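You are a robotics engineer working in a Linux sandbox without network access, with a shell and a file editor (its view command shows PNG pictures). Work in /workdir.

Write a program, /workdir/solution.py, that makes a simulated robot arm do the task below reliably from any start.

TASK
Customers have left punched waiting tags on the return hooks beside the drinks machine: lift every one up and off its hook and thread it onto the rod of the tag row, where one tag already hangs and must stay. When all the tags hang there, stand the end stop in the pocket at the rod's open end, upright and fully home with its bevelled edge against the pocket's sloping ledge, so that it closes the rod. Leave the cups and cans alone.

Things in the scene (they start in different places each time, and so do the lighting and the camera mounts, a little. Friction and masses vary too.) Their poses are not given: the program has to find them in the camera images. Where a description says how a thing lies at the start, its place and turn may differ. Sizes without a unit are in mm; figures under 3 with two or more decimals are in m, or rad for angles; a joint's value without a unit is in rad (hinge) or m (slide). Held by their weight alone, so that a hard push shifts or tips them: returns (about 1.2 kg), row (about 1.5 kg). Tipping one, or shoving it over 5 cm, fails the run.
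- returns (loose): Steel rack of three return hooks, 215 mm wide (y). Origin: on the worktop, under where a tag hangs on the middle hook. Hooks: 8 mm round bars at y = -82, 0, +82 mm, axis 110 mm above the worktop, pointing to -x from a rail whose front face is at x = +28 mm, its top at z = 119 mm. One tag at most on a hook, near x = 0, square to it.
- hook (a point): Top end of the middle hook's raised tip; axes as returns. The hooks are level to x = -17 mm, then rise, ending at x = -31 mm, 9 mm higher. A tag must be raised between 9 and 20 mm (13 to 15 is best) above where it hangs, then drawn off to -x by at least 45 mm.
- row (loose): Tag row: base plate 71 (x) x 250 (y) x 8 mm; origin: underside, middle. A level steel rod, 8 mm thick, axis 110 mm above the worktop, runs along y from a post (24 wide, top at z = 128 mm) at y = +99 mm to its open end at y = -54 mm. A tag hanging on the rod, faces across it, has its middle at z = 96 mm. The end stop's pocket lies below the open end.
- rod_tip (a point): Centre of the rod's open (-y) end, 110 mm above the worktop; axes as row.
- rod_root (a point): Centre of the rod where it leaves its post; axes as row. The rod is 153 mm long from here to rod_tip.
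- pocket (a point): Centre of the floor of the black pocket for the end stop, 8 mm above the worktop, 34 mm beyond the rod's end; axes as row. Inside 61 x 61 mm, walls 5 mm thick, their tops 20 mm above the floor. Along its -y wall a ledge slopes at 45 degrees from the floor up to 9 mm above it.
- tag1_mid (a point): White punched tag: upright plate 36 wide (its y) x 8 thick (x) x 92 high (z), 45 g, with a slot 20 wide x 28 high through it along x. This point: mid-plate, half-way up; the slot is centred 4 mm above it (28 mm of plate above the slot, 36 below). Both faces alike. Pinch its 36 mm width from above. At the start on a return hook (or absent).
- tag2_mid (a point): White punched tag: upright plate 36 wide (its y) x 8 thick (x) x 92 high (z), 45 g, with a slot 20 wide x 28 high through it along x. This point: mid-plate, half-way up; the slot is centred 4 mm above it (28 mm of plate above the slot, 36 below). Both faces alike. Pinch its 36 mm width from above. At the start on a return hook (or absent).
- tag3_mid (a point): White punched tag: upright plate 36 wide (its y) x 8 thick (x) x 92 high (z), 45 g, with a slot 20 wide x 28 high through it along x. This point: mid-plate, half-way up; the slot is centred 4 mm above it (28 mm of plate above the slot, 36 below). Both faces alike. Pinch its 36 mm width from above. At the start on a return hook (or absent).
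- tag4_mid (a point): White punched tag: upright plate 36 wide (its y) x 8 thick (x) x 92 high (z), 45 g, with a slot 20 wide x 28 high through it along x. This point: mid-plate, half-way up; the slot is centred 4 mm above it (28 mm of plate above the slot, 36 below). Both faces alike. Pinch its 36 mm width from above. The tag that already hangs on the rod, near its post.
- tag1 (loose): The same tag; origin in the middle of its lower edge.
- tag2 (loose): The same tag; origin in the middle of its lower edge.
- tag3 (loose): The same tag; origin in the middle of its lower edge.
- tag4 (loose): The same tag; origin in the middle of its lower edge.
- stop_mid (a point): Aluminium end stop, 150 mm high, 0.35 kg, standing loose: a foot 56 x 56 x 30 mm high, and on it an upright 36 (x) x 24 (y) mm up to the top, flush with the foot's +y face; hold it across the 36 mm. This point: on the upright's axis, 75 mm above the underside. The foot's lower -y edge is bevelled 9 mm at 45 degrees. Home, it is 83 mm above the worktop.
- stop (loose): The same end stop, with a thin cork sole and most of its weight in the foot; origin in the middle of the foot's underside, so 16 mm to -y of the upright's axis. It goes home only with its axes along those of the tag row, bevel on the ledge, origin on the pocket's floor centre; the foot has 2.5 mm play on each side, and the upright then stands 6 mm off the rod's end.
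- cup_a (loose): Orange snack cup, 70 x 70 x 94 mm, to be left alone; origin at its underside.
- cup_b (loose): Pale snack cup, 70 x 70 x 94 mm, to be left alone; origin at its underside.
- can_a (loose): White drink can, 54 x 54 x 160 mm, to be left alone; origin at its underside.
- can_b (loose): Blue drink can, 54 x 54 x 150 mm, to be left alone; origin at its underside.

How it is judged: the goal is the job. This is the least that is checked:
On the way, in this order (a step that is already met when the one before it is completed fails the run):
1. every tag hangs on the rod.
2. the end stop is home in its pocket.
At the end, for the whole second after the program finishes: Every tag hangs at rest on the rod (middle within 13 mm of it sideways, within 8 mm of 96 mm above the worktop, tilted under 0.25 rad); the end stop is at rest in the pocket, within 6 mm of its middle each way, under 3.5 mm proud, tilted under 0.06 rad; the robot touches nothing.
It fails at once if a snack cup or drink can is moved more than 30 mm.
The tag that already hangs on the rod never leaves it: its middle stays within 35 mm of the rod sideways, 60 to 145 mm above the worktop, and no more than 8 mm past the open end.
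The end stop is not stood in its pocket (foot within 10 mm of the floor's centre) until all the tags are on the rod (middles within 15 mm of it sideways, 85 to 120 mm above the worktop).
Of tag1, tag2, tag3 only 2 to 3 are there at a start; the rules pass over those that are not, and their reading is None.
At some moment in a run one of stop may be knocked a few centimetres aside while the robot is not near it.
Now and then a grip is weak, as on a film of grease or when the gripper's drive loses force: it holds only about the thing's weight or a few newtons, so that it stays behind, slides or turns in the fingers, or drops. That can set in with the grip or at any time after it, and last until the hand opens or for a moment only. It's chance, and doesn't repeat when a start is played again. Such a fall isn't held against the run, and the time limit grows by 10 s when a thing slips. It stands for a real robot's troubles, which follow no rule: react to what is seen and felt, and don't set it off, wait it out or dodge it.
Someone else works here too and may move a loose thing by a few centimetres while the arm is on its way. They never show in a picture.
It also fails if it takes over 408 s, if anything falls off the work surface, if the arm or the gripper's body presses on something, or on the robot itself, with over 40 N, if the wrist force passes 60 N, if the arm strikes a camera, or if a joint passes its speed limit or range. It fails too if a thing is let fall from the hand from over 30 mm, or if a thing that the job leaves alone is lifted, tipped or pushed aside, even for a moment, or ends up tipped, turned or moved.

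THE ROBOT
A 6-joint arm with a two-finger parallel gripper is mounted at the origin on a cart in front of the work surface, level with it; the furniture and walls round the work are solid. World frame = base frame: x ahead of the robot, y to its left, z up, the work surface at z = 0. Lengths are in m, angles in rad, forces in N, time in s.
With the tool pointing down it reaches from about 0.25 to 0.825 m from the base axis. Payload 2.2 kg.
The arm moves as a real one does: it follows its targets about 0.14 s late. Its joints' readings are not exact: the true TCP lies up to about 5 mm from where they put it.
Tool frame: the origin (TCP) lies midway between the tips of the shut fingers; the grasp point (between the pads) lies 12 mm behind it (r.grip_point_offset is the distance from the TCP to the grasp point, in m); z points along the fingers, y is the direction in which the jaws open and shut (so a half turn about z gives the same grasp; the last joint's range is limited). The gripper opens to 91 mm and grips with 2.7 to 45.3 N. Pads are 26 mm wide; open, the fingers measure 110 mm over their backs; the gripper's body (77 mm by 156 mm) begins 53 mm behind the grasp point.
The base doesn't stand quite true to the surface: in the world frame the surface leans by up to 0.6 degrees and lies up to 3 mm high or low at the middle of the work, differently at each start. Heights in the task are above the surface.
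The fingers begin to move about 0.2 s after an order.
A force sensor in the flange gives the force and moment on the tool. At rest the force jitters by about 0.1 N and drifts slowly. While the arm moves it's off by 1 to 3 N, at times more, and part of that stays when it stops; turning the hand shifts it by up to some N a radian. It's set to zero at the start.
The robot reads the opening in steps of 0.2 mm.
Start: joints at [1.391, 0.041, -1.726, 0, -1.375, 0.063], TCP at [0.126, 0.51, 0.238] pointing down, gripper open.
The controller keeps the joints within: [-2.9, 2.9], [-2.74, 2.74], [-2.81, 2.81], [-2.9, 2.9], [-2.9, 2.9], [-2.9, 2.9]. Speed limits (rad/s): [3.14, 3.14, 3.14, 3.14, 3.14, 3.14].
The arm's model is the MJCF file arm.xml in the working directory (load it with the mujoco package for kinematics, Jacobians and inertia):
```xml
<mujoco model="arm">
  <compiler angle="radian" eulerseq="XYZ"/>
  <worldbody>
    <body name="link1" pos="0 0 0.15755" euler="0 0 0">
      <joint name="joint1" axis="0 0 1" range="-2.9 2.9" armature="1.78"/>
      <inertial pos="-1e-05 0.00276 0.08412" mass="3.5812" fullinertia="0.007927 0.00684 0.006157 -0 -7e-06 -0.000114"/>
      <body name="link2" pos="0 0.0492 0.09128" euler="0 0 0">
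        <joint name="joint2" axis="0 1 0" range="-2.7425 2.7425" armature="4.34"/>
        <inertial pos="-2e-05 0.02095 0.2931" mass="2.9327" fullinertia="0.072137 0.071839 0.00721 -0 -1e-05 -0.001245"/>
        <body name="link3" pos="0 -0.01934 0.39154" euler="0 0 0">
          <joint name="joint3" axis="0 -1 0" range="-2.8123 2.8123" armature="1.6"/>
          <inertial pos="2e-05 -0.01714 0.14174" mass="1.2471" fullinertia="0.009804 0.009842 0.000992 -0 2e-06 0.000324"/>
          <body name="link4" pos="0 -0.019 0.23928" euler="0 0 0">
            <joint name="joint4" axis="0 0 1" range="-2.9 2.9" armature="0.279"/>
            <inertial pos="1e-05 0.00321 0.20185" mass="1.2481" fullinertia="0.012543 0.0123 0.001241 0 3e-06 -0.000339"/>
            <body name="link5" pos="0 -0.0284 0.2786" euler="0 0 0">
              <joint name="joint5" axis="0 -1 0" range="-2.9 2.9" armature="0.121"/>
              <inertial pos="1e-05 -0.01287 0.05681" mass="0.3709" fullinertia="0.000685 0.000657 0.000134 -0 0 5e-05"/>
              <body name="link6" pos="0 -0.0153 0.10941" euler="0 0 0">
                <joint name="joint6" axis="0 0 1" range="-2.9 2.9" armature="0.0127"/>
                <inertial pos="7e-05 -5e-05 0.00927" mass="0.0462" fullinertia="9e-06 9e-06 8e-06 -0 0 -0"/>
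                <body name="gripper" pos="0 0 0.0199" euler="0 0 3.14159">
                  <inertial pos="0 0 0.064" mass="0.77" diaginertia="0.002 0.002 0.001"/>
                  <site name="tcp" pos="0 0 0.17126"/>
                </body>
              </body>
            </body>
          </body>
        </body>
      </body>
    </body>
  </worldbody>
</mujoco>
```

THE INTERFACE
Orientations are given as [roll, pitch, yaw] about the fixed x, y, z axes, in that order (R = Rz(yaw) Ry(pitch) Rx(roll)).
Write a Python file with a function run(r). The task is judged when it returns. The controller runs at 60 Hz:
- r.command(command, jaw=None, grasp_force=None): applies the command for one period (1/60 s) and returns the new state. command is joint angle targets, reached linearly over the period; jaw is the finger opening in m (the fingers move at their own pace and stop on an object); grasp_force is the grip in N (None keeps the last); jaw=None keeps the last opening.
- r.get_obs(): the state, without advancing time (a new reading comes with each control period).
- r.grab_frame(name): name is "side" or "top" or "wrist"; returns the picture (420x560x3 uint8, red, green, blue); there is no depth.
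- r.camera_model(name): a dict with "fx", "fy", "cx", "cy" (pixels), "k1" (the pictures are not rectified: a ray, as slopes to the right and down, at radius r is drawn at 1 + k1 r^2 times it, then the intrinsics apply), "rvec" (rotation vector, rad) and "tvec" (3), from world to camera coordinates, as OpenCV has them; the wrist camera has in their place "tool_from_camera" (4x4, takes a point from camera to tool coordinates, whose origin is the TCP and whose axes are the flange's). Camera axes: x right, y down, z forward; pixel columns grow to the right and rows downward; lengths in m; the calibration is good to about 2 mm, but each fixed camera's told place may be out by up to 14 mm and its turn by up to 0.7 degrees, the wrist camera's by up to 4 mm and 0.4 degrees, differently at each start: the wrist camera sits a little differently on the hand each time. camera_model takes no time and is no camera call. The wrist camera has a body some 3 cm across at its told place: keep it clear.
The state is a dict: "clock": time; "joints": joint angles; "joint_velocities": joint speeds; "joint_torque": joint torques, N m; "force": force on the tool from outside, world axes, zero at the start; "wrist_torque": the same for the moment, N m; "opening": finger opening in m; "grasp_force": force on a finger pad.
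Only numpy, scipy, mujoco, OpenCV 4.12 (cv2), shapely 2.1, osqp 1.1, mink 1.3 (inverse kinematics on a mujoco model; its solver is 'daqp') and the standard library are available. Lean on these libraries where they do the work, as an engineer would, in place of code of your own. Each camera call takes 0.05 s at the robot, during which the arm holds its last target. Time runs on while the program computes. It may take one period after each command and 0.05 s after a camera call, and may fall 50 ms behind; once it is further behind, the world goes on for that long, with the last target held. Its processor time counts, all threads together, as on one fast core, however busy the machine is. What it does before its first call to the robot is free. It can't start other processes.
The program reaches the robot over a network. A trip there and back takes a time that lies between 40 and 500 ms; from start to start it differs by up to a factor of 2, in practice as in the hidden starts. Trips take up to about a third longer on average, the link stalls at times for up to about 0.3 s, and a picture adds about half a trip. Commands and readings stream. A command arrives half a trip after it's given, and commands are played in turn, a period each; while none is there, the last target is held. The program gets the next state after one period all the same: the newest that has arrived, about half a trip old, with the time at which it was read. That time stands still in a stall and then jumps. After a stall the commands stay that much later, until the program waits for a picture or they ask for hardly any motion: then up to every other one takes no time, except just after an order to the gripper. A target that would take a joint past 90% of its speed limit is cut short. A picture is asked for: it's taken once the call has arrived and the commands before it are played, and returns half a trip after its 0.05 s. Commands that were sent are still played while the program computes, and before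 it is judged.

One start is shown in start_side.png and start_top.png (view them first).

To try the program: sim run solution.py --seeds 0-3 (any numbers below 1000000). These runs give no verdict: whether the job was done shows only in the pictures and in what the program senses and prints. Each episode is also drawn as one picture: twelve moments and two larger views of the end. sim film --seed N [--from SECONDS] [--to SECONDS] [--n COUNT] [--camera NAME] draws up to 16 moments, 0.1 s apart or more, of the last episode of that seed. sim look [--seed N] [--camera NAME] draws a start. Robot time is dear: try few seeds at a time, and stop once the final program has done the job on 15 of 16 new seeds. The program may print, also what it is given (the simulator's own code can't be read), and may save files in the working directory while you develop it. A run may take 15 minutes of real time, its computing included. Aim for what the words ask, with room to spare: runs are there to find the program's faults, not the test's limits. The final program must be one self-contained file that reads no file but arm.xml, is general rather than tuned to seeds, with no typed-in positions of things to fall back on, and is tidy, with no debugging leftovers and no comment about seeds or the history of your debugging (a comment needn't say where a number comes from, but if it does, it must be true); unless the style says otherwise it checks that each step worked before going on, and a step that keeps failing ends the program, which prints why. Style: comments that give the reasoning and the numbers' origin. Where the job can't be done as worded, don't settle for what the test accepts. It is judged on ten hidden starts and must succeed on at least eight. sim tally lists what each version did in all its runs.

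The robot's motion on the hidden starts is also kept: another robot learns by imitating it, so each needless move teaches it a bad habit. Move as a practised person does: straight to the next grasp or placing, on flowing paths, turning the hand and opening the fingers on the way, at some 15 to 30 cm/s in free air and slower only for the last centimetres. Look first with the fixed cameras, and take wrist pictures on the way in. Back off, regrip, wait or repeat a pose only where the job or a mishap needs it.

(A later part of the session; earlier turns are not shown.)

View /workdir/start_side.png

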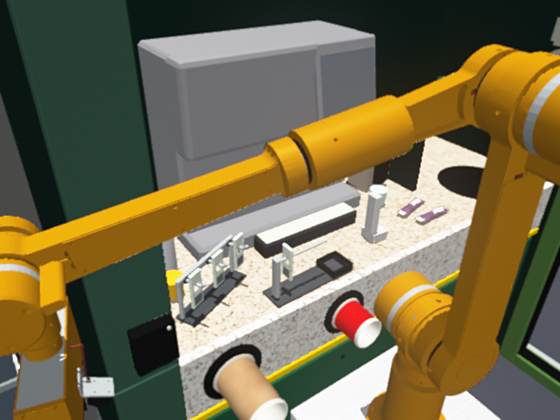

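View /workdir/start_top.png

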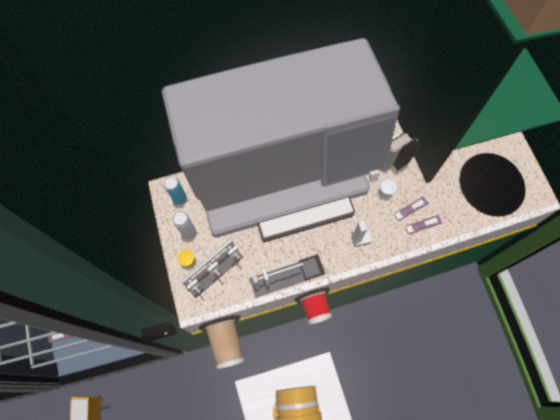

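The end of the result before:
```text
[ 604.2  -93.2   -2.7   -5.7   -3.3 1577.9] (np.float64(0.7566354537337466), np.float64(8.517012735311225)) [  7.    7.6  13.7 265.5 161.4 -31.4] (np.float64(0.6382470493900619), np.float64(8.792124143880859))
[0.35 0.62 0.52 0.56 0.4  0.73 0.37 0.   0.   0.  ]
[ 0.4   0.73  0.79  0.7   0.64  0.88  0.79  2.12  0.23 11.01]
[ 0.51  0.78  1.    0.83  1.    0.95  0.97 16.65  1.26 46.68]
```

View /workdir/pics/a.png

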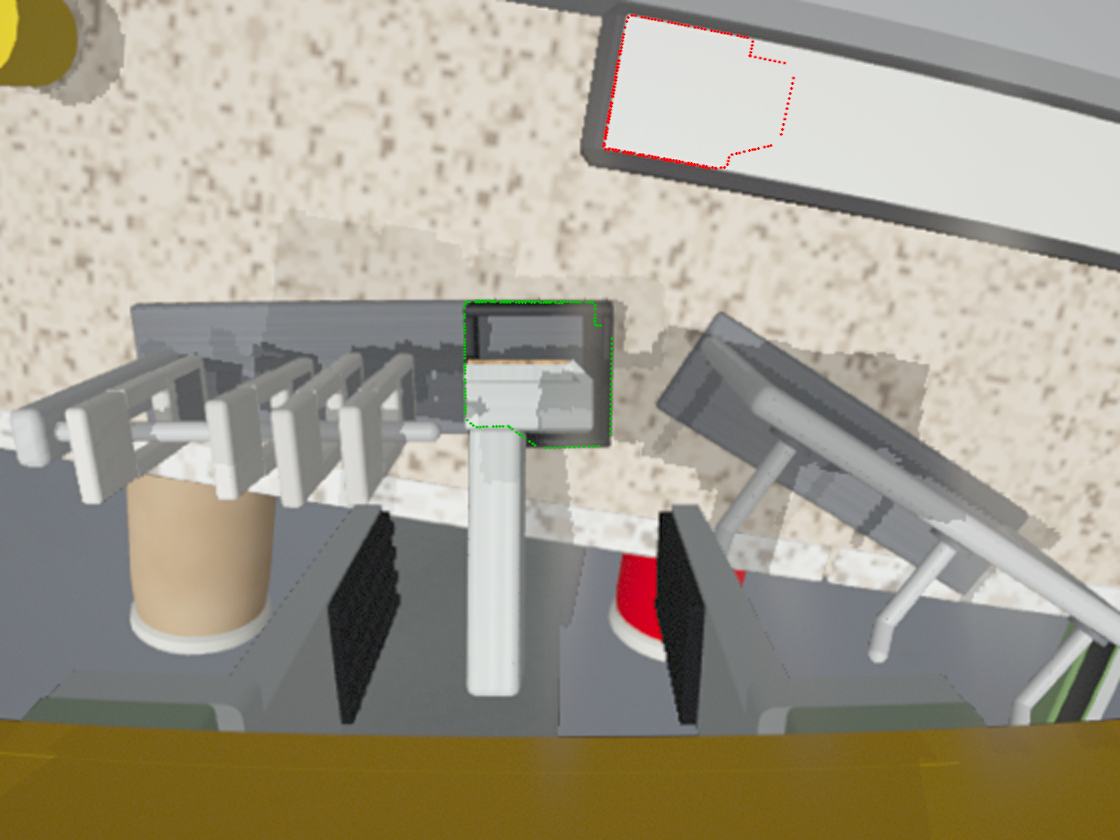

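```bash
cd /workdir/dev; cat p_job.py
```

```bash
cd /workdir/dev; cat p_find.py; sed -n '/^class Arm/,$p' p_arm.py
```

```text
# ---------------------------------------------------------------------------------------------
# The job
# ---------------------------------------------------------------------------------------------

TAG_JAW, WIDEST_JAW = 0.058, 0.09  # the usual opening leaves 11 mm on each side of a tag
TAG_FORCE, STOP_FORCE = 15, 25  # N: ample for 45 g and 350 g, and they slip before the wrist's 60 N
GUARD = 7  # N: twice the force sensor's error on the move
TRAVEL_Z = 0.19  # fingertips 3 cm over the highest thing, the stop in its pocket
CARRY_Z = 0.158  # underside of what is carried: 16 mm over the tops of the hanging tags
POCKET = shift(0, -0.088, 0.008)  # in the row's frame: 34 mm beyond the rod's end at y = -54 mm
ENTRY_Y = -0.078  # a tag comes down here, its face 20 mm short of the rod's end
# Tags go 23 mm apart, so the fingers miss the one before. The first leaves the camera, 92 mm
# ahead of the fingers, over the row's own plate and so off the wall; the last is 22 mm from the end.
FIRST_Y, PITCH_Y, LAST_Y = 0.018, 0.023, -0.032
SLOT_MIDDLE = 0.014  # below the top of the slot
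ASKEW = 0.17  # a tag tilted more than this is straightened; 0.25 no longer counts as hanging
NUDGED, FALLEN = 0.1, 0.16  # how far to search for a thing that was moved, or that was dropped
TRIES = 5

# A way of taking hold of something: the pose to look from, the vias down to the thing, the
# fingers' opening, the thing's pose in tool axes once gripped, its width between the fingers, and,
# if the hand is to move while they close, where to.
Grasp = namedtuple("Grasp", "hover approach jaw held width closed_at", defaults=(None,))


def backed(tool, by):
    """The tool drawn back along its fingers."""
    return tool @ shift(z=-by)


def drawn_in(tool, by):
    """The tool drawn away from the machine or, if that is further than the wall, from the wall."""
    x, y = tool[:2, 3]
    return (shift(x=-by) if BACK_X - x < WALL_Y - y else shift(y=-by)) @ tool


def lowest(thing):
    """Height of the lowest corner of a thing."""
    shape, T = thing
    frames = T @ shape.frames
    return (frames[:, 2, 3] - (np.abs(frames[:, 2, :3]) * shape.halves).sum(1)).min()


def least_first(*choices):
    """Every combination of some angles, those that turn the hand least first."""
    return sorted(product(*choices), key=lambda angles: np.abs(angles).sum())


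def pinch(bar_frame, tag, roll, lean):
    """A grasp of a hanging tag, the hand rolled about the bar and leaning back along it.

    If the tag does not hang in line with the hand, one pad meets a top corner and turns it.
    """
    x, y = (inv(bar_frame) @ tag)[:2, 3]
    # A rolled hand holds the top 23 mm only, which keeps its body further from the wall.
    depth = 0.008 if abs(roll) < 0.25 else -0.005  # of the fingertips, below the top of the slot
    grip = about_y(-lean) @ shift(z=-depth) @ DOWN
    turned = hanging(bar_frame @ shift(x), roll)
    corners = apply(inv(turned) @ tag, [(0, -WIDTH / 2, 0.028), (0, WIDTH / 2, 0.028)])
    proud = np.abs(corners[:, 1]).max() - WIDTH / 2
    if proud < 0.003:
        tool = bar_frame @ shift(x, y, BAR_RADIUS) @ about_x(roll) @ grip
        start, closed_at = tool, None
    else:
        # The corner rises as it is pushed in. It would wedge rather than slide up the pad, so the
        # hand starts low and rises with it: 0.75 mm per mm is the corner's arc half-way through.
        tool = closed_at = turned @ grip
        start = backed(tool, -0.75 * proud)
    return Grasp(backed(tool, depth + 0.08), [Via(backed(tool, depth + 0.042), BRISK, 0.3), Via(start, GENTLE)],
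                 np.clip(WIDTH + 2 * (proud + 0.005), TAG_JAW, WIDEST_JAW), inv(grip), WIDTH, closed_at)


def scoop(tag, along, lean, spin=np.pi):
    """A grasp of a lying tag at a point along it, the hand leaning towards the tag's top end.

    With the default spin the camera is on the side of the tag's bottom end, and so sees its face.
    """
    # The fingers' lower corners, 13 mm off the tool's axis, stop 1.5 mm over the worktop.
    grip = shift(0.0025 - 0.013 * abs(np.sin(lean)), 0, along) @ about_y(lean - np.pi / 2) @ about_z(spin) @ DOWN
    tool = tag @ grip
    return Grasp(shift(z=0.15) @ tool, [Via(shift(z=0.025) @ tool, BRISK, 0.3), Via(tool, SLOW)],
                 WIDTH + 0.014, inv(grip), WIDTH)


def show(T):
    return np.array2string(np.r_[T[:3, 3], cv2.Rodrigues(T[:3, :3])[0].ravel()] * 1000, precision=1, suppress_small=True)


class Job:
    def __init__(self, r):
        self.kinematics = Kinematics()
        self.arm = Arm(r, self.kinematics)
        top, side = (fixed_view(r.grab_frame(name), r.camera_model(name)) for name in ("top", "side"))
        self.wrist = r.camera_model("wrist")
        self.mount = calibrate_wrist(r.grab_frame("wrist"), self.wrist, self.arm.state["opening"])

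        rack, row, stop = find_things(top, side)
        for name, fit in (("rack", rack), ("row", row), ("end stop", stop)):
            if fit.support < 0.35:
                raise Failure(f"the top camera does not show the {name}")
        self.rack, self.row, self.stop = rack.pose, row.pose, stop.pose
        self.last_hook = 0  # where the latest tag came from
        self.top_error = None  # how far the top camera misplaces things, once that is known

        # At most one hook is empty. The least convincing one waits for the wrist camera's word.
        moves = grid(either_side(0.009, 0.003), either_side(0.003, 0.003), [0])
        scores = {hook: top.scan(Thing(TAG, hanging(self.hook_frame(hook))), moves, 1,
                                 [Thing(RACK, self.rack)]).max() for hook in HOOKS}
        self.waiting = {hook: hanging(inv(self.rack) @ self.hook_frame(hook))
                        for hook in sorted(scores, key=scores.get)[1:]}  # in the rack's frame
        # In the row's frame. The tag near the post is placed properly by the first look.
        self.hung = [hanging(inv(self.row) @ self.rod_frame(0.072))]

        # The vias that lead out of where the hand now is: at first, round the wall's corner.
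        corner = pose((FRONT_X - 0.11, WALL_Y - 0.11, TRAVEL_Z + 0.03), (0, 0, 0.4)) @ DOWN
        self.way_out = [Via(corner, FAST, 1.2)]

    def log(self, *a):
        print("%.1f" % self.arm.state["clock"], *a)

    # --- Where things are -------------------------------------------------------------------

    def hook_frame(self, hook):
        return self.rack @ shift(0, hook * MM, BAR_Z)

    def rod_frame(self, y):
        """On the rod's axis, x towards the post."""
        return self.row @ shift(0, y, BAR_Z) @ about_z(np.pi / 2)

    def rack_things(self, without=None):
        return [Thing(RACK, self.rack), *(Thing(TAG, self.rack @ T)
                                          for hook, T in self.waiting.items() if hook != without)]

    def row_things(self, without=None):
        return [Thing(ROW, self.row), *(Thing(TAG, self.row @ T)
                                        for i, T in enumerate(self.hung) if i != without)]

    def on_worktop(self, T):
        """The place under a pose. The worktop leans, so its height is the nearer fixture's."""
        return shift(*T[:2, 3], min(self.rack, self.row, key=lambda fixture: distance(fixture, T))[2, 3])

    def all_things(self):
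        return [*self.rack_things(), *self.row_things(), Thing(STOP, self.stop)]

    # --- Looking ----------------------------------------------------------------------------

    def look(self, near=()):
        """A wrist view and what the hand hides in it. Also measures how the held thing sits.

        near names the things right beside the held one, which make the view a close-up.
        """
        arm = self.arm
        picture, tool = arm.picture()
        view = View(picture, self.wrist, tool @ self.mount, last_row=350)  # the body fills the rest
        hand = fingers(tool, arm.state["opening"])
        if arm.held:
            held = Thing(arm.held.shape, tool @ arm.held.pose)
            fit = find_held(view, tool, held, [*hand, *near], close_up=bool(near))
            self.log("  held", show(inv(arm.held.pose) @ inv(tool) @ fit.pose), round(fit.support, 2), round(arm.state["grasp_force"], 1), round(arm.state["opening"], 4), np.round(arm.state["force"], 1))
            if fit.support > 0.4:
                arm.held = Thing(arm.held.shape, inv(tool) @ fit.pose)
            hand.append(Thing(arm.held.shape, tool @ arm.held.pose))
        return view, hand

    def sight(self, view, name, thing, others, close_up=False):
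        """The pose of the rack or the row, which somebody may have moved by some centimetres.

        A close-up follows a look of a moment before and shows less, so it only adjusts that one.
        """
        near = settle(view, thing, JUST_SEEN if close_up else STANDING, others)
        if near.support > (0.5 if close_up else 0.8):
            self.log(name, show(near.pose), round(near.support, 2))
            return near.pose
        fit = best_of([near, find_standing(view, thing, others, NUDGED, 0.4, 0.08)])
        self.log(name, "searched", show(fit.pose), round(fit.support, 2), round(near.support, 2))
        if fit.support < 0.4:
            raise Mishap(f"the wrist camera does not show the {name}")
        return fit.pose

    def see_rack(self, view, hand):
        """Update the rack's pose and which of the hooks in view hold a tag."""
        before = self.rack
        self.rack = self.sight(view, "rack", Thing(RACK, before), hand + self.rack_things()[1:])
        if self.top_error is None:
            self.top_error = pose(self.rack[:3, 3] - before[:3, 3])
            self.row, self.stop = self.top_error @ self.row, self.top_error @ self.stop
        others = [*hand, Thing(RACK, self.rack)]
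        for hook in HOOKS:
            frame = self.hook_frame(hook)
            x, _, z = apply(view.from_world, frame[:3, 3])
            if abs(x) < 0.55 * z:  # well inside the picture, whose edge is at a slope of 0.75
                fit = find_hanging(view, frame, others, 0.02)
                self.log("  hook", hook, show(inv(hanging(frame)) @ fit.pose), round(fit.support, 2))
                self.waiting.pop(hook, None)
                if fit.support > 0.42:  # empty hooks gave up to 0.28, tags 0.59 and more
                    self.waiting[hook] = inv(self.rack) @ fit.pose

    def see_row(self, view, hand, close_up=False):
        self.row = self.sight(view, "row", Thing(ROW, self.row), hand + self.row_things()[1:], close_up)

    def look_closely(self):
        """The pose of the held thing down at the row. If the row is not there, the hand backs out."""
        view, hand = self.look(self.row_things())
        try:
            self.see_row(view, hand, close_up=True)
        except Mishap:
            self.arm.retrace()
            raise
        return hand[-1].pose

    def see_hung(self, view, hand):
        """Update the hanging tags that are in view; returns how well each shows."""
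        supports = []
        for i, T in enumerate(self.hung):
            fit = find_hanging(view, self.rod_frame(T[1, 3]), hand + self.row_things(without=i), 0.01)
            self.log("  hung", i, show(inv(hanging(self.rod_frame(0))) @ fit.pose), round(fit.support, 2))
            if fit.support > 0.5:
                self.hung[i] = inv(self.row) @ fit.pose
            supports.append(fit.support)
        return supports

    # --- Getting about ----------------------------------------------------------------------

    def gap(self, poses, opening=WIDTH, things=()):
        return self.kinematics.clearance(poses, opening, things)

    def grasp_gap(self, grasp, things):
        near, at = (via.pose for via in grasp.approach)
        return self.gap([*(between(grasp.hover, near, share) for share in (0, 0.33, 0.67, 1)), at], grasp.jaw, things)

    def with_room(self, T):
        """A pose in free air, moved towards the robot's side if it is too near machine or wall."""
        return roomiest((drawn_in(T, by) for by in (0, 0.01, 0.02, 0.04, 0.07, 0.11)),
                        lambda T: self.gap([T], self.arm.jaw), "get by")

    def travel(self, goal, jaw=None):
        """Leave by the way out and go to the goal in one sweep, bowed if the room asks for it."""
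        arm, way_out = self.arm, self.way_out
        start = way_out[-1].pose if way_out else arm.tool

        def bowed(by, shares):
            middle = (Via(drawn_in(between(start, goal, share), by), FAST, 0.7) for share in shares)
            return [*way_out, *middle, Via(goal)]

        def gap(vias):
            return self.kinematics.clearance(blended_path(arm.tool, vias, 12), jaw or arm.jaw, (), arm.target)

        # Where room is scarcest the hand draws back before it starts to turn.
        bows = [(0, ()), *product((0.025, 0.05, 0.09), ((0.2, 0.8), (0, 0.8), (0, 1)))]
        # However tight it is where the hand now is, it has to leave.
        least = min(0.001, self.gap([arm.tool, *(via.pose for via in way_out)], jaw or arm.jaw) - 0.002)
        vias = roomiest((bowed(*bow) for bow in bows), gap, "travel", least)
        if len(vias) > len(way_out) + 1:
            self.log("bowed")
        self.way_out = []
        arm.move(*vias, jaw=jaw)

    def rise(self):
        """Set the way out for an open hand: back along the fingers, then up to travelling height."""
        clear = backed(self.arm.tool, 0.05)
        self.way_out = [Via(clear, BRISK, 0.3), Via(at_height(clear, max(TRAVEL_Z, clear[2, 3])), BRISK, 0.4)]

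    def take_hold(self, grasp, shape, force, guard=GUARD):
        """Go down to a grasp and close on the thing."""
        arm = self.arm
        if grasp.closed_at is None:
            arm.move(*grasp.approach, jaw=grasp.jaw, grip=force, guard=guard)
        else:
            arm.move(*grasp.approach, jaw=grasp.jaw, guard=guard)
            arm.close_while_moving(grasp.closed_at, force)
        if not arm.has_gripped(grasp.width):
            opening, pressing = arm.state["opening"], arm.state["grasp_force"]
            arm.release(grasp.jaw)
            self.way_out = [Via(grasp.approach[0].pose, GENTLE, 0.3), Via(grasp.hover, BRISK, 0.3)]
            raise Mishap(f"the fingers stopped {opening / MM:.1f} mm apart, pressing {pressing:.1f} N")
        arm.held, arm.lost = Thing(shape, grasp.held), None

    # --- Tags -------------------------------------------------------------------------------

    def plan_unhooking(self, hook):
        """The grasp of the tag on a hook, and the vias that take it off.

        The hand comes from straight above where it can. Next to the wall its 156 mm body has no
        room, so it is rolled about the hook; under the machine's panel it leans back.
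        """
        frame, tag = self.hook_frame(hook), self.rack @ self.waiting[hook]
        x, things = (inv(frame) @ tag)[0, 3], self.rack_things(without=hook)

        def option(roll, lean, further):
            grasp = pinch(frame, tag, roll, lean)
            grip = inv(grasp.held)
< truncated lines 292-368 >
...ot (abs(aside) < 0.009 and -0.027 < down < 0.002):  # the slot is 20 x 28 mm
            arm.retrace()
            raise Mishap("the rod is not through the tag's slot")
        # A tag let go 2 mm off centre can swing, slide into a corner of its slot and stay askew.
        aside, high = (inv(self.rod_frame(y)) @ arm.tool @ arm.held.pose)[1:3, 3] - (0, BAR_RADIUS)
        self.log("  error", aside * 1000, high * 1000)
        if abs(aside) > 0.001 or high > 0.004:
            arm.move(Via(self.letting_go(y, slant), SLOW))
            arm.wait(0.15)
        self.let_hang(y)

    def let_hang(self, y):
        self.hung.append(hanging(inv(self.row) @ self.rod_frame(y)))
        self.arm.release(WIDTH + 0.01)  # a narrow gap, so that the fingers check any swing
        self.rise()

    def rehang(self, tag, y):
        """Pinch a tag that is on the rod but not in self.hung upright, and slide it to y."""
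        arm, frame = self.arm, self.rod_frame((inv(self.row) @ tag)[1, 3])
        grasp = roomiest((pinch(frame, tag, 0, lean) for lean in (0, 0.1, 0.2, 0.3)),
                         lambda grasp: self.grasp_gap(grasp, self.row_things()), "reach a tag on the rod")
        self.travel(grasp.hover, grasp.jaw)
        self.take_hold(grasp, TAG, TAG_FORCE)
        if distance(frame, self.rod_frame(y)) > 0.005:
            arm.move(*(Via(T @ shift(z=0.008) @ inv(grasp.held), SLOW, 0.2) for T in (frame, self.rod_frame(y))),
                     Via(self.letting_go(y, 0), SLOW), guard=GUARD)
            arm.wait(0.2)
        self.let_hang(y)

    def check_row(self):
        """Look at the tags on the way up from the last one. One that is askew counts as lost."""
        if self.arm.lost:
            self.move_tag()
        last = self.rod_frame(min(T[1, 3] for T in self.hung))
        del self.way_out[1:]
        self.travel(self.with_room(at_height(last, TRAVEL_Z) @ DOWN))
        view, hand = self.look()
        self.see_row(view, hand)
        for i, support in enumerate(self.see_hung(view, hand)):
            unseen = i > 0 and support < 0.35  # the tag by the post may be outside the picture
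            if unseen or self.hung[i][2, 2] < np.cos(ASKEW):
                self.arm.lost = Thing(TAG, self.row @ self.hung.pop(i))
                raise Mishap("a tag does not hang as it should")

    def look_down_on(self, T):
        """Look at a place with the hand upright and high, for a view some 0.5 m across."""
        if not self.way_out:
            self.rise()
        yaw = to_coordinates(self.arm.tool)[3]
        self.travel(self.with_room(to_pose((*T[:2, 3], 0.23, yaw, 0, 0))), TAG_JAW)
        return self.look()

    def recover_tag(self):
        """Find a tag that has slipped from the fingers: on its hook, on the rod or lying."""
        T = self.arm.lost.pose
        if distance(T, self.hook_frame(self.last_hook)) < 0.1:
            if not self.way_out:
                self.rise()
            self.waiting[self.last_hook] = hanging(inv(self.rack) @ self.hook_frame(self.last_hook))
            self.unhook(self.last_hook)
            if self.arm.held:
                return

        view, hand = self.look_down_on(T)
        x, y, z = (inv(self.row) @ T)[:3, 3]
        if np.hypot(x, z - BAR_Z) < 0.03 and ENTRY_Y < y < 0.1:
            self.see_row(view, hand)
            fit = find_hanging(view, self.rod_frame(y), hand + self.row_things(), 0.04)
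            y = (inv(self.row) @ fit.pose)[1, 3]
            self.log("on rod?", show(inv(self.rod_frame(0)) @ fit.pose), fit.support)
            if fit.support > 0.5 and min(abs(T[1, 3] - y) for T in self.hung) > 0.006:
                if fit.pose[2, 2] < np.cos(ASKEW) or y < self.next_y() - 0.005:
                    return self.rehang(fit.pose, max(y, self.next_y()))
                self.hung.append(inv(self.row) @ fit.pose)
                self.arm.lost = None
                return

        self.pick_up(self.see_lying(view, FALLEN))

    def see_lying(self, view, span):
        """The pose of the lost tag on the worktop."""
        T = self.arm.lost.pose
        fit = find_lying(view, self.on_worktop(T), span)
        self.log("lying", show(fit.pose), fit.support)
        if fit.support < 0.52:
            # The next look is from over the middle of the worktop, further the way it was carried.
            y = T[1, 3] + np.copysign(0.08, self.row[1, 3] - self.rack[1, 3])
            self.arm.lost = Thing(TAG, shift(FRONT_X + 0.1, min(y, WALL_Y - 0.1)))
            raise Mishap("the dropped tag is not in sight")
        self.arm.lost = Thing(TAG, fit.pose)
        return fit.pose

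    def plan_picking_up(self, tag):
        """A grasp of a lying tag, and None or else where to lay it down again.

        To be threaded it is taken by its top end, the hand leaning towards that end: the rest of
        the quarter turn is then how far the hand must lean at the rod. If there is no room for
        that, it is first laid down with its top end towards the robot.
        """
        things = self.all_things()

        def gap(grasp):
            return self.grasp_gap(grasp, things)

        try:
            return roomiest((scoop(tag, 0.008, lean) for lean in (0.75, 0.6, 0.45)), gap, "pick it up"), None
        except NoRoom:
            options = product((0, 0.2, -0.2, 0.4, -0.4, 0.7), (-0.018, 0.012, -0.05), (np.pi, 0))
        grasp = roomiest((scoop(tag, along, lean, spin) for lean, along, spin in options), gap,
                         "pick up the dropped tag")

        def gap_at(place):
            ends = (scoop(place, along, 0.6).approach[-1].pose for along in (0.008, -0.05))
            return min(self.gap([T], grasp.jaw, things) for T in (place @ inv(grasp.held), *ends))

        spots = product(FRONT_X + np.array([0.022, 0.055, 0.09]), tag[1, 3] + either_side(0.32, 0.04), (0, 0.5, -0.5))
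        places = [lying(shift(x, y, self.row[2, 3]) @ about_z(np.pi + turn)) for x, y, turn in spots]
        return grasp, roomiest(sorted(places, key=lambda T: distance(T, tag)), gap_at, "lay the tag down again")

    def pick_up(self, tag):
        """Take a lying tag, ready for threading, or turn it so that the next try can."""
        arm = self.arm
        grasp, _ = self.plan_picking_up(tag)
        self.travel(grasp.hover, grasp.jaw)
        grasp, place = self.plan_picking_up(self.see_lying(self.look()[0], 0.03))
        self.log("grasp", show(grasp.approach[-1].pose @ DOWN), place is not None and show(place))
        self.take_hold(grasp, TAG, TAG_FORCE, guard=3 * GUARD)  # the fingertips may touch the worktop
        self.way_out = [Via(grasp.approach[0].pose, GENTLE, 0.4),
                        Via(at_height(grasp.approach[0].pose, TRAVEL_Z + 0.04), BRISK)]
        if place is not None:
            down = shift(z=0.003) @ place @ inv(grasp.held)
            self.travel(at_height(down, TRAVEL_Z))
            arm.move(Via(shift(z=0.025) @ down, BRISK, 0.3), Via(down, SLOW), guard=3 * GUARD)
            arm.release(grasp.jaw)
            arm.lost = Thing(TAG, place)
            self.way_out = [Via(at_height(down, TRAVEL_Z), BRISK)]
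            raise Mishap("the dropped tag had to be turned round first")

    def move_tag(self):
        if self.arm.lost:
            self.recover_tag()
        elif not self.arm.held and self.waiting:
            self.unhook(min(self.waiting))  # right to left: a rolled hand needs its right side free
        if self.arm.held:
            self.thread()

    # --- The end stop -----------------------------------------------------------------------

    def plan_stop(self):
        """A grasp of the stop that also suits the pocket, and the via that lifts it.

        Under the machine's panel the hand must lean away. It can only lean about the axis of its
        jaws, so as a last resort it takes the upright across the 24 mm rather than the 36.
        """
        home = self.row @ POCKET
        things = [*self.rack_things(), *self.row_things()]

        def option(quarters, lean, pull):
            # Across the 24 mm one finger is over the rod in the end, so it comes down less far.
            width, depth = (WIDTH, 0.045) if quarters % 2 else (0.024, 0.036)
            grip = (shift(0, 0.016, 0.165 - depth) @ about_z(quarters * np.pi / 2) @ about_y(lean)
                    @ shift(z=-0.015) @ DOWN)
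            tool = self.stop @ grip
            grasp = Grasp(shift(-pull / 2) @ backed(tool, 0.095),
                          [Via(backed(tool, depth + 0.012), BRISK, 0.3), Via(tool, GENTLE)],
                          width + 0.03, inv(grip), width)
            # It leaves the way it came, and further towards the robot if need be.
            up = shift(-pull) @ backed(tool, (CARRY_Z - 0.015 - self.stop[2, 3]) / -tool[2, 2])
            return grasp, Via(up, BRISK, 0.5)

        def turning(quarters):
            grasp, _ = option(quarters, 0, 0)
            yaws = [to_coordinates(T)[3] for T in (self.arm.tool, grasp.hover, home @ inv(grasp.held))]
            return np.abs(np.diff(yaws)).sum()

        def effort(choice):
            quarters, lean, pull = choice
            hidden = quarters == 1 and lean > 0  # the tags would hide the foot from the camera
            slope = abs(self.stop[2, 1 - quarters % 2])  # of the jaws' axis, if the stop stands tilted
            return turns[quarters] + 10 * abs(lean) + 20 * (pull + (hidden or quarters % 2 == 0)) + 150 * slope

        def gap(plan):
            grasp, up = plan
            placed = home @ inv(grasp.held)
            lifting = [between(grasp.approach[-1].pose, up.pose, share) for share in np.linspace(0.2, 1, 5)]
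            return min(self.grasp_gap(grasp, things),
                       self.kinematics.clearance(lifting, grasp.width, things, carried=grasp.held),
                       self.gap([backed(placed, 0.05), placed], grasp.width + 0.01, things))

        turns = [turning(quarters) for quarters in range(4)]
        choices = sorted(product(range(4), either_side(0.6, 0.2), (0, 0.04, 0.08)), key=effort)
        return roomiest((option(*choice) for choice in choices), gap, "pick up the end stop")

    def see_stop(self, view, hand, span=NUDGED):
        """Find the stop, which may have been knocked aside and turned, or have fallen on the pocket."""
        home, others = self.row @ POCKET, hand + self.rack_things() + self.row_things()
        fit = find_stop(view, self.on_worktop(self.stop) @ about_z(yaw_of(self.stop)), others, span)
        if distance(self.stop, home) < 0.06:
            fit = best_of([fit, find_in_pocket(view, home, others)])
        self.log("stop", show(self.stop), show(fit.pose), round(fit.support, 2), round(fit.evidence, 1))
        if fit.support < 0.6 or fit.evidence < 10:  # true sightings gave 0.71 and 13 at the least
            self.arm.lost = Thing(STOP, self.stop)
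            raise Mishap("the wrist camera does not show the end stop standing")
        self.stop = fit.pose

    def take_stop(self):
        grasp, up = self.plan_stop()
        self.travel(grasp.hover, grasp.jaw)
        if not self.arm.lost:  # otherwise it has just been looked for, and found
            self.see_stop(*self.look())
            grasp, up = self.plan_stop()
        self.log("grasp", show(grasp.approach[-1].pose @ DOWN))
        self.take_hold(grasp, STOP, STOP_FORCE)
        self.way_out = [up]

    def seat_stop(self):
        """Carry the held stop to the pocket, line it up just over the rim and lower it home."""
        arm = self.arm

        def over_pocket(x=0.0, y=0.0, z=0.0):
            return self.row @ POCKET @ shift(x, y, z) @ inv(arm.held.pose)

        # From the open end's side the stop itself would hide the row, so the look is from beside it.
        inward = np.sign(FRONT_X + 0.1 - self.row[0, 3])
        hidden = inv(arm.held.pose)[1, 0] < -0.5
        offsets = (0.055 * inward, -0.055, -0.08) if hidden else (0, -0.02, -0.04, -0.06, -0.09)
        self.travel(roomiest((over_pocket(x, -0.03, CARRY_Z - 0.023) for x in offsets),
                             lambda T: self.gap([T]), "bring the end stop to the row"))
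        self.see_row(*self.look())
        # It passes the rod's end 20 mm off and stops 8 mm over the rim, which is 20 mm high.
        arm.move(Via(self.with_room(over_pocket(0, -0.014, 0.09)), BRISK, 0.4),
                 Via(over_pocket(0, -0.001, 0.028), GENTLE), guard=GUARD)
        self.stop = self.look_closely()
        self.log("  stop in pocket", show(inv(self.row @ POCKET) @ self.stop))
        arm.move(Via(over_pocket(z=0.024), 0.03, 0.2), Via(over_pocket(z=0.001), 0.04), guard=GUARD + 2)
        self.stop = self.look_closely()
        self.log("  stop in pocket", show(inv(self.row @ POCKET) @ self.stop))
        if not self.stop_within(0.007, 0.15):  # from there it settles by itself
            arm.retrace()
            raise Mishap("the end stop did not go into its pocket")

        arm.release(arm.jaw + 0.01)
        arm.move(Via(backed(arm.tool, 0.05), BRISK, 0.3), Via(self.with_room(backed(arm.tool, 0.08)), BRISK))
        arm.lost = Thing(STOP, self.stop)  # until it is seen to be home
        view, hand = self.look()
        self.see_row(view, [*hand, arm.lost], close_up=True)
        self.see_stop(view, hand)
        self.log("  stop at rest", show(inv(self.row @ POCKET) @ self.stop))

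    def stop_within(self, proud, tilt):
        """Whether the stop is in its pocket and at most so proud and so tilted."""
        T = inv(self.row @ POCKET) @ self.stop
        return np.abs(T[:2, 3]).max() < 0.006 and T[2, 3] < proud and T[2, 2] > np.cos(tilt) and T[0, 0] > 0.9

    def place_stop(self):
        arm, home = self.arm, (0.0045, 0.06)  # the task's limits, with 1 mm for the doubt in height
        if arm.lost:
            T = arm.lost.pose
            self.stop = self.on_worktop(T) @ about_z(yaw_of(T))
            self.see_stop(*self.look_down_on(T), FALLEN)
            if self.stop_within(*home):
                return
        if not arm.held:
            self.take_stop()
        self.seat_stop()
        if not self.stop_within(*home):
            raise Mishap("the end stop is not fully home")

    # --- The whole ---------------------------------------------------------------------------

    def keep_trying(self, what, step):
        for _ in range(TRIES):
            try:
                return step()
            except Mishap as mishap:
                print(f"While trying to {what}: {mishap}")
        raise Failure(f"could not {what} in {TRIES} tries")

    def run(self):
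        while self.waiting:
            self.keep_trying("move a tag to the rod", self.move_tag)
        self.keep_trying("get the tags to hang straight", self.check_row)
        self.keep_trying("stand the end stop in its pocket", self.place_stop)
        print(f"Done: {len(self.hung)} tags hang on the rod and the end stop is home.")


def run(r):
    try:
        Job(r).run()
    except Failure as why:
        print("Stopped:", why)
```

```text
# ---------------------------------------------------------------------------------------------
# Finding the things
# ---------------------------------------------------------------------------------------------

# The room, measured in the pictures: the worktop's front edge, the foot of the drinks machine,
# and the wall on the left, which ends in a corner at the worktop's front edge.
FRONT_X, BACK_X, WALL_Y = 0.367, 0.63, 0.29

BAR_Z, BAR_RADIUS = 0.110, 0.004  # of the hooks and of the rod

# How far a standing thing may be from a coarse find, along and about its axes. The lean allows
# for the worktop's 0.6 degrees and the camera's 0.4.
STANDING = (0.01, 0.01, 0.004, 0.008, 0.008, 0.1)
ON_WORKTOP = (0.01, 0.01, 1e-4, 1e-4, 1e-4, 0.15)  # a fixed camera cannot tell height and lean
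JUST_SEEN = (0.002, 0.002, 0.001, 0.003, 0.003, 0.005)  # from the look before, a hand's breadth away


def settle(view, thing, sigma, others=(), reach=6):
    """Refine one thing's pose and say how well it then fits."""
    T = view.refine([thing], thing.pose, sigma, others, reach) @ thing.pose
    return view.judge(Thing(thing.shape, T), others)


def best_of(fits):
    return max(fits, key=lambda fit: fit.evidence)


def calibrate_wrist(picture, model, opening):
    """Where the wrist camera truly sits on the hand, from where it sees the two black pads."""
    told = np.array(model["tool_from_camera"])
    view = View(picture, model, told)
    moves = grid(*[either_side(0.006, 0.0015)] * 3)
    scores = sum(view.scan(pad, moves, 2) for pad in fingers(np.eye(4), opening, PAD))
    rough = pose(moves[scores.argmax()])
    hand = view.refine(fingers(rough, opening, PAD), rough @ told, [0.003] * 3 + [0.004] * 3) @ rough
    if min(view.judge(pad).support for pad in fingers(hand, opening, PAD)) < 0.5:
        raise Failure("the wrist camera does not see the finger pads where they should be")
    return inv(hand) @ told


def best_moves(view, shape, guesses, moves, blur, others=(), samples=70):
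    """Each guessed pose after the translation that suits it best, the best matches first."""
    rough = []
    for T in guesses:
        scores = view.scan(Thing(shape, T), moves, blur, others, samples)
        rough.append((scores.max(), pose(moves[scores.argmax()]) @ T))
    return [T for _, T in sorted(rough, key=lambda entry: -entry[0])]


def off_plates(spots, things):
    """Which spots are 20 mm clear of the base plates of any rack or row among the things."""
    free = np.ones(len(spots), bool)
    for shape, T in things:
        if shape in (RACK, ROW):
            plate = shape.boxes[0]
            free &= (np.abs(apply(inv(T @ plate.frame), spots)) > plate.half + 0.02)[:, :2].any(1)
    return free


def survey(top, shape, yaws, fixtures, count):
    """Fits of a shape at its likeliest places in the top picture, away from known fixtures."""
    xs = np.arange(FRONT_X + 0.01, BACK_X - 0.035, 0.006)  # nearer the machine the hand has no room
    ys = np.arange(-0.65, WALL_Y - 0.03, 0.006)
    spots, scores = [], []
    for strip in np.array_split(ys, 3):  # the outline changes too much to keep over a wider strip
        spots.append(grid(xs, strip, [0]))
        middle = spots[-1].mean(0)
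        scores.append([top.scan(Thing(shape, pose(middle, (0, 0, yaw))), spots[-1] - middle, 1.5, samples=50)
                       for yaw in yaws])
    spots, scores = np.concatenate(spots), np.concatenate(scores, axis=1)
    scores *= off_plates(spots, fixtures)

    fits, nudges = [], grid(either_side(0.006, 0.003), either_side(0.024, 0.003), [0])
    for _ in range(count):
        turn, spot = np.unravel_index(scores.argmax(), scores.shape)
        scores[:, np.linalg.norm(spots - spots[spot], axis=1) < 0.04] = 0
        guesses = [pose(spots[spot], (0, 0, yaws[turn] + share * (yaws[1] - yaws[0])))
                   for share in (-0.33, 0, 0.33)]
        T = best_moves(top, shape, guesses, nudges @ guesses[1][:3, :3].T, 1, samples=150)[0]
        fits.append(settle(top, Thing(shape, T), ON_WORKTOP, reach=3))
    return fits


def find_things(top, side):
    """Fits of the rack, the row and the stop in the top picture."""
    yaws = either_side(0.72, 0.12)  # both fixtures face the robot, more or less
    row = best_of(survey(top, ROW, yaws, [], 3))  # first, because its black pocket is unmistakable
    rack = best_of(survey(top, RACK, yaws, [Thing(ROW, row.pose)], 3))
    moves = grid(*[either_side(0.03, 0.003)] * 2, [0])  # the two cameras' errors may add up to this

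    def with_side_view(fit):
        """From above a cup or a can looks much like the stop; from the side it does not."""
        T = best_moves(side, STOP, [fit.pose], moves, 1.5)[0]
        return fit.support + settle(side, Thing(STOP, T), ON_WORKTOP, reach=3).support

    stops = survey(top, STOP, np.arange(12) * np.pi / 6, [Thing(ROW, row.pose), Thing(RACK, rack.pose)], 5)
    return rack, row, max(stops, key=with_side_view)


def find_standing(view, thing, others, span, turn, turn_step):
    """A standing thing in a wrist picture, within span and turn of where it was thought to be."""
    guesses = [level(thing.pose) @ about_z(angle) for angle in either_side(turn, turn_step)]
    moves = grid(*[either_side(span, 0.004)] * 2, [0])
    moves = moves[(np.linalg.norm(moves, axis=1) < span) & off_plates(moves + thing.pose[:3, 3], others)]
    return best_of(settle(view, Thing(thing.shape, T), STANDING, others, reach=9)
                   for T in best_moves(view, thing.shape, guesses, moves, 2.5, others)[:len(guesses) // 3])


def find_stop(view, guess, others, span):
    """The stop standing within span of a guess, whichever way it has been turned."""
    fit = find_standing(view, Thing(STOP, guess), others, span, np.pi, np.pi / 18)
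    # Its foot is square, so the coarse search may have picked the wrong quarter turn.
    return best_of(settle(view, Thing(STOP, fit.pose @ about_z(quarters * np.pi / 2)), STANDING, others)
                   for quarters in range(4))


def lying(place):
    """A tag flat on the worktop, its middle at a place and its top end towards the place's x.

    Both faces are alike, so its own x axis is taken to point down.
    """
    return place @ shift(0.018, 0, 0.004) @ about_y(np.pi / 2)


def find_lying(view, place, span):
    """A tag that lies on the worktop within span of a place, perhaps with one end on a base plate.

    Hidden parts count against a fit here, or any scrap of clutter might pass for half a tag.
    """
    guesses = [lying(place @ about_z(angle)) for angle in np.arange(36) * np.pi / 18]
    moves = grid(either_side(span, 0.003), either_side(span, 0.003), [0])
    moves = moves[np.abs(place[0, 3] + moves[:, 0] - (FRONT_X + BACK_X) / 2) < (BACK_X - FRONT_X) / 2]
    fit = best_of(settle(view, Thing(TAG, T), (0.004, 0.005, 0.005, 0.1, 0.005, 0.005))
                  for T in best_moves(view, TAG, guesses, moves, 1.5, samples=40)[:6])
    propped = settle(view, Thing(TAG, fit.pose), (0.006, 0.004, 0.004, 0.03, 0.1, 0.1))
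    return propped if propped.support > fit.support + 0.08 else fit


def find_in_pocket(view, home, others):
    """The stop in its pocket, or tilted with an edge of its foot on the pocket's rim."""
    moves = grid(either_side(0.021, 0.003), either_side(0.021, 0.003), [0])
    guesses = [home @ pose((0, 0, 0.028 * np.abs(tilts).sum()), (*tilts, 0))
               for tilts in product(either_side(0.45, 0.15), repeat=2)]
    return best_of(settle(view, Thing(STOP, T), (0.004, 0.004, 0.004, 0.07, 0.07, 0.04), others)
                   for T in [home, *best_moves(view, STOP, guesses, moves, 2.5, others)[:5]])


def hanging(bar_frame, tilt=0.0):
    """A tag at rest on a bar that runs along x.

    One that hangs off centre tilts until its centre of mass, 18.5 mm under the top of the slot,
    is below the bar; the slot leaves it 6 mm either way.
    """
    aside = np.clip(-0.0185 * np.tan(tilt), -0.006, 0.006)
    return bar_frame @ about_x(tilt) @ shift(0, aside, BAR_RADIUS)


def find_hanging(view, bar_frame, others, span):
    """A tag that hangs on a bar, within span along it of the frame's origin."""
    moves = either_side(span, 0.002)[:, None] * bar_frame[:3, 0]
    guesses = [hanging(bar_frame, tilt) for tilt in either_side(0.33, 0.055)]
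    T = best_moves(view, TAG, guesses, moves, 2, others)[0]
    return settle(view, Thing(TAG, T), (0.004, 0.002, 0.001, 0.03, 0.015, 0.04), others)


def find_held(view, tool, thing, others, close_up):
    """The thing in the fingers, which may have slid between the pads or turned about their axis."""
    pivot = tool @ shift(z=-0.02)  # the middle of the pads

    def fit(T, slack=1.0):
        sigma = slack * np.array((0.004, 0.001, 0.004, 0.005, 0.04, 0.02))
        T = view.refine([Thing(thing.shape, T)], pivot, sigma, others) @ T
        return view.judge(Thing(thing.shape, T), others)

    # A close-up hides much of it, and without a slip the look before is the better measure.
    # Another pose is believed only if it fits clearly better.
    best = fit(thing.pose, 0.15 if close_up else 0.7)
    if best.support < 0.8:
        moves = grid(either_side(0.012, 0.002), [0], np.arange(-0.016, 0.04, 0.002)) @ tool[:3, :3].T
        guesses = [pivot @ about_y(angle) @ inv(pivot) @ thing.pose for angle in either_side(0.84, 0.07)]
        slipped = best_of(map(fit, [thing.pose, *best_moves(view, thing.shape, guesses, moves, 3, others)[:4]]))
        if slipped.support > best.support + 0.15:
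            return slipped
    return best


class Arm:
    def __init__(self, r, kinematics):
        self.r, self.kinematics = r, kinematics
        self.state = r.get_obs()
        self.target = np.array(self.state["joints"])
        self.jaw = self.state["opening"]
        self.held = None  # the thing in the fingers, its pose in tool axes
        self.lost = None  # a thing that left them before its time, and its pose in the world then
        self.gripped_at = None  # the tool's pose when the fingers last took hold
        self.trail = []  # the targets of the latest move
        self.heading = np.zeros(6)  # which way each joint last turned, -1 to 1
        self.integrated = np.zeros(6)  # how much of that the servo's integrator has taken up

    @property
    def tool(self):
        """Where the tool was last sent."""
        return self.kinematics.forward(self.target)

    def step(self, q, jaw=None, force=None):
        """Send one target, with a fading nudge for each joint that has reversed."""
        self.heading = np.clip(self.heading + (q - self.target) / 2e-4, -1, 1)
        self.integrated += (self.heading - self.integrated) / (INTEGRAL_TIME * RATE)
        nudge = FRICTION * (self.heading - self.integrated)
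        self.state = self.r.command(q + nudge, jaw=jaw, grasp_force=force)
        self.target = q
        self.jaw = jaw or self.jaw

    def move(self, *vias, jaw=None, grip=None, guard=None):
        """Follow a path. The fingers go to jaw on the way, and shut with grip N as it ends.

        If the force changes by guard N the hand goes back the way it came and Mishap is raised.
        """
        targets = [self.target]
        for T in blended_path(self.tool, vias):
            targets.append(self.kinematics.inverse(T, targets[-1]))
            if targets[-1] is None:
                raise NoRoom("a path leaves the arm's reach")
        haste = np.abs(np.diff(targets, axis=0)).max() * RATE / 2.5  # 80% of the speed limit
        count = int(len(targets) * max(1, haste))
        targets = resample(targets, np.linspace(0, len(targets) - 1, count))[1:]

        rest, readings = np.array(self.state["force"]), deque([self.state], maxlen=7)
        jaw_at = 0 if grip else min(20, len(targets) - 1)  # after a release: once clear of the thing
        self.trail = [self.target]
        for i, q in enumerate(targets):
            # The fingers start 0.2 s after an order, so the order goes out before the path ends.
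            if grip and i == max(0, len(targets) - 8):
                self.step(q, 0.0, grip)
            else:
                self.step(q, jaw if i == jaw_at else None)
            self.trail.append(q)
            self.check_held(targets[i:])
            if self.state["clock"] > readings[-1]["clock"]:
                readings.append(self.state)
            if len(readings) < readings.maxlen:
                continue
            # Medians, because a stall of the link jerks the arm and rings the sensors briefly.
            if guard and np.linalg.norm(np.median([s["force"] for s in readings], axis=0) - rest) > guard:
                self.retrace(jaw)
                raise Mishap("the hand met something in its way")
            # Within 18 mm of where it was taken, a tag is still over the level part of its hook.
            if (self.held and np.median([s["grasp_force"] for s in readings]) < WEAK_GRIP
                    and distance(self.tool, self.gripped_at) < 0.018):
                self.put_back()

    def put_back(self):
        """Set down a thing that has only just been taken up, because the grip has gone weak."""
        self.retrace()
        self.lost = Thing(self.held.shape, self.tool @ self.held.pose)
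        self.release(self.jaw + 0.02)
        raise Mishap("the grip was weak")

    def retrace(self, jaw=None):
        """Go back to where the latest move began, reaching its pace within a quarter second."""
        pace = np.minimum(np.arange(1, len(self.trail) + 8) / 15, 1)
        for q in resample(self.trail[::-1], np.cumsum(pace)):
            self.step(q, jaw)
        self.check_held()

    def check_held(self, ahead=()):
        """Raise Mishap if the fingers have shut on air, after slowing down along the path ahead."""
        if self.held and self.state["opening"] < 0.018:  # nothing held is under 24 mm
            tool = self.kinematics.forward(self.state["joints"])
            self.lost, self.held = Thing(self.held.shape, tool @ self.held.pose), None
            if len(ahead):
                for q in resample(ahead, np.cumsum(np.linspace(1, 0, 15))):
                    self.step(q)
            raise Mishap("the fingers lost what they held")

    def close_while_moving(self, goal, force):
        """Shut the fingers lightly to the usual width in step with a short move, then grip."""
        start, opening = self.tool, self.jaw
        for share in np.linspace(0, 1, round(0.7 * RATE)):
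            self.step(self.kinematics.inverse(between(start, goal, share), self.target),
                      opening + share * (WIDTH - opening), LIGHTEST_GRIP)
        self.wait(0.15)
        self.step(self.target, 0.0, force)

    def wait(self, seconds, until=lambda state: False):
        for _ in range(round(seconds * RATE)):
            if until(self.state):
                return True
            self.step(self.target)
        return False

    def has_gripped(self, width):
        """Wait for the closing fingers and say whether they press flat on a thing of this width.

        A flat grip on a tag reads 35.8 to 36.0 mm; one wedged askew between the pads reads 38.
        """
        def signs(state):
            return state["opening"] < width + 0.0007, state["grasp_force"] > WEAK_GRIP

        self.jaw, self.gripped_at = width, self.tool
        self.wait(2, lambda state: any(signs(state)))
        # The other sign follows within 0.2 s, or 0.5 s if the link stalls.
        return self.wait(0.6, lambda state: all(signs(state))) and self.state["opening"] > width - 0.002

    def release(self, jaw):
        self.held = None
        opening = self.state["opening"]
        self.step(self.target, jaw)
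        if not self.wait(3, lambda s: s["opening"] > min(opening + 0.001, jaw - 0.002)):
            raise Failure("the fingers do not open")

    def picture(self):
        """A wrist picture with the tool's pose, once the arm has caught up with its target."""
        self.wait(0.25)  # the arm lags like two stages of 0.07 s: this leaves about half a mm
        self.integrated = self.heading.copy()  # a nudge must not stand while the target is held
        self.step(self.target)
        picture = self.r.grab_frame("wrist")
        self.state = self.r.get_obs()
        self.check_held()
        return picture, self.kinematics.forward(self.state["joints"])


def resample(targets, positions):
    index = np.arange(len(targets))
    return np.column_stack([np.interp(positions, index, column) for column in np.transpose(targets)])
```

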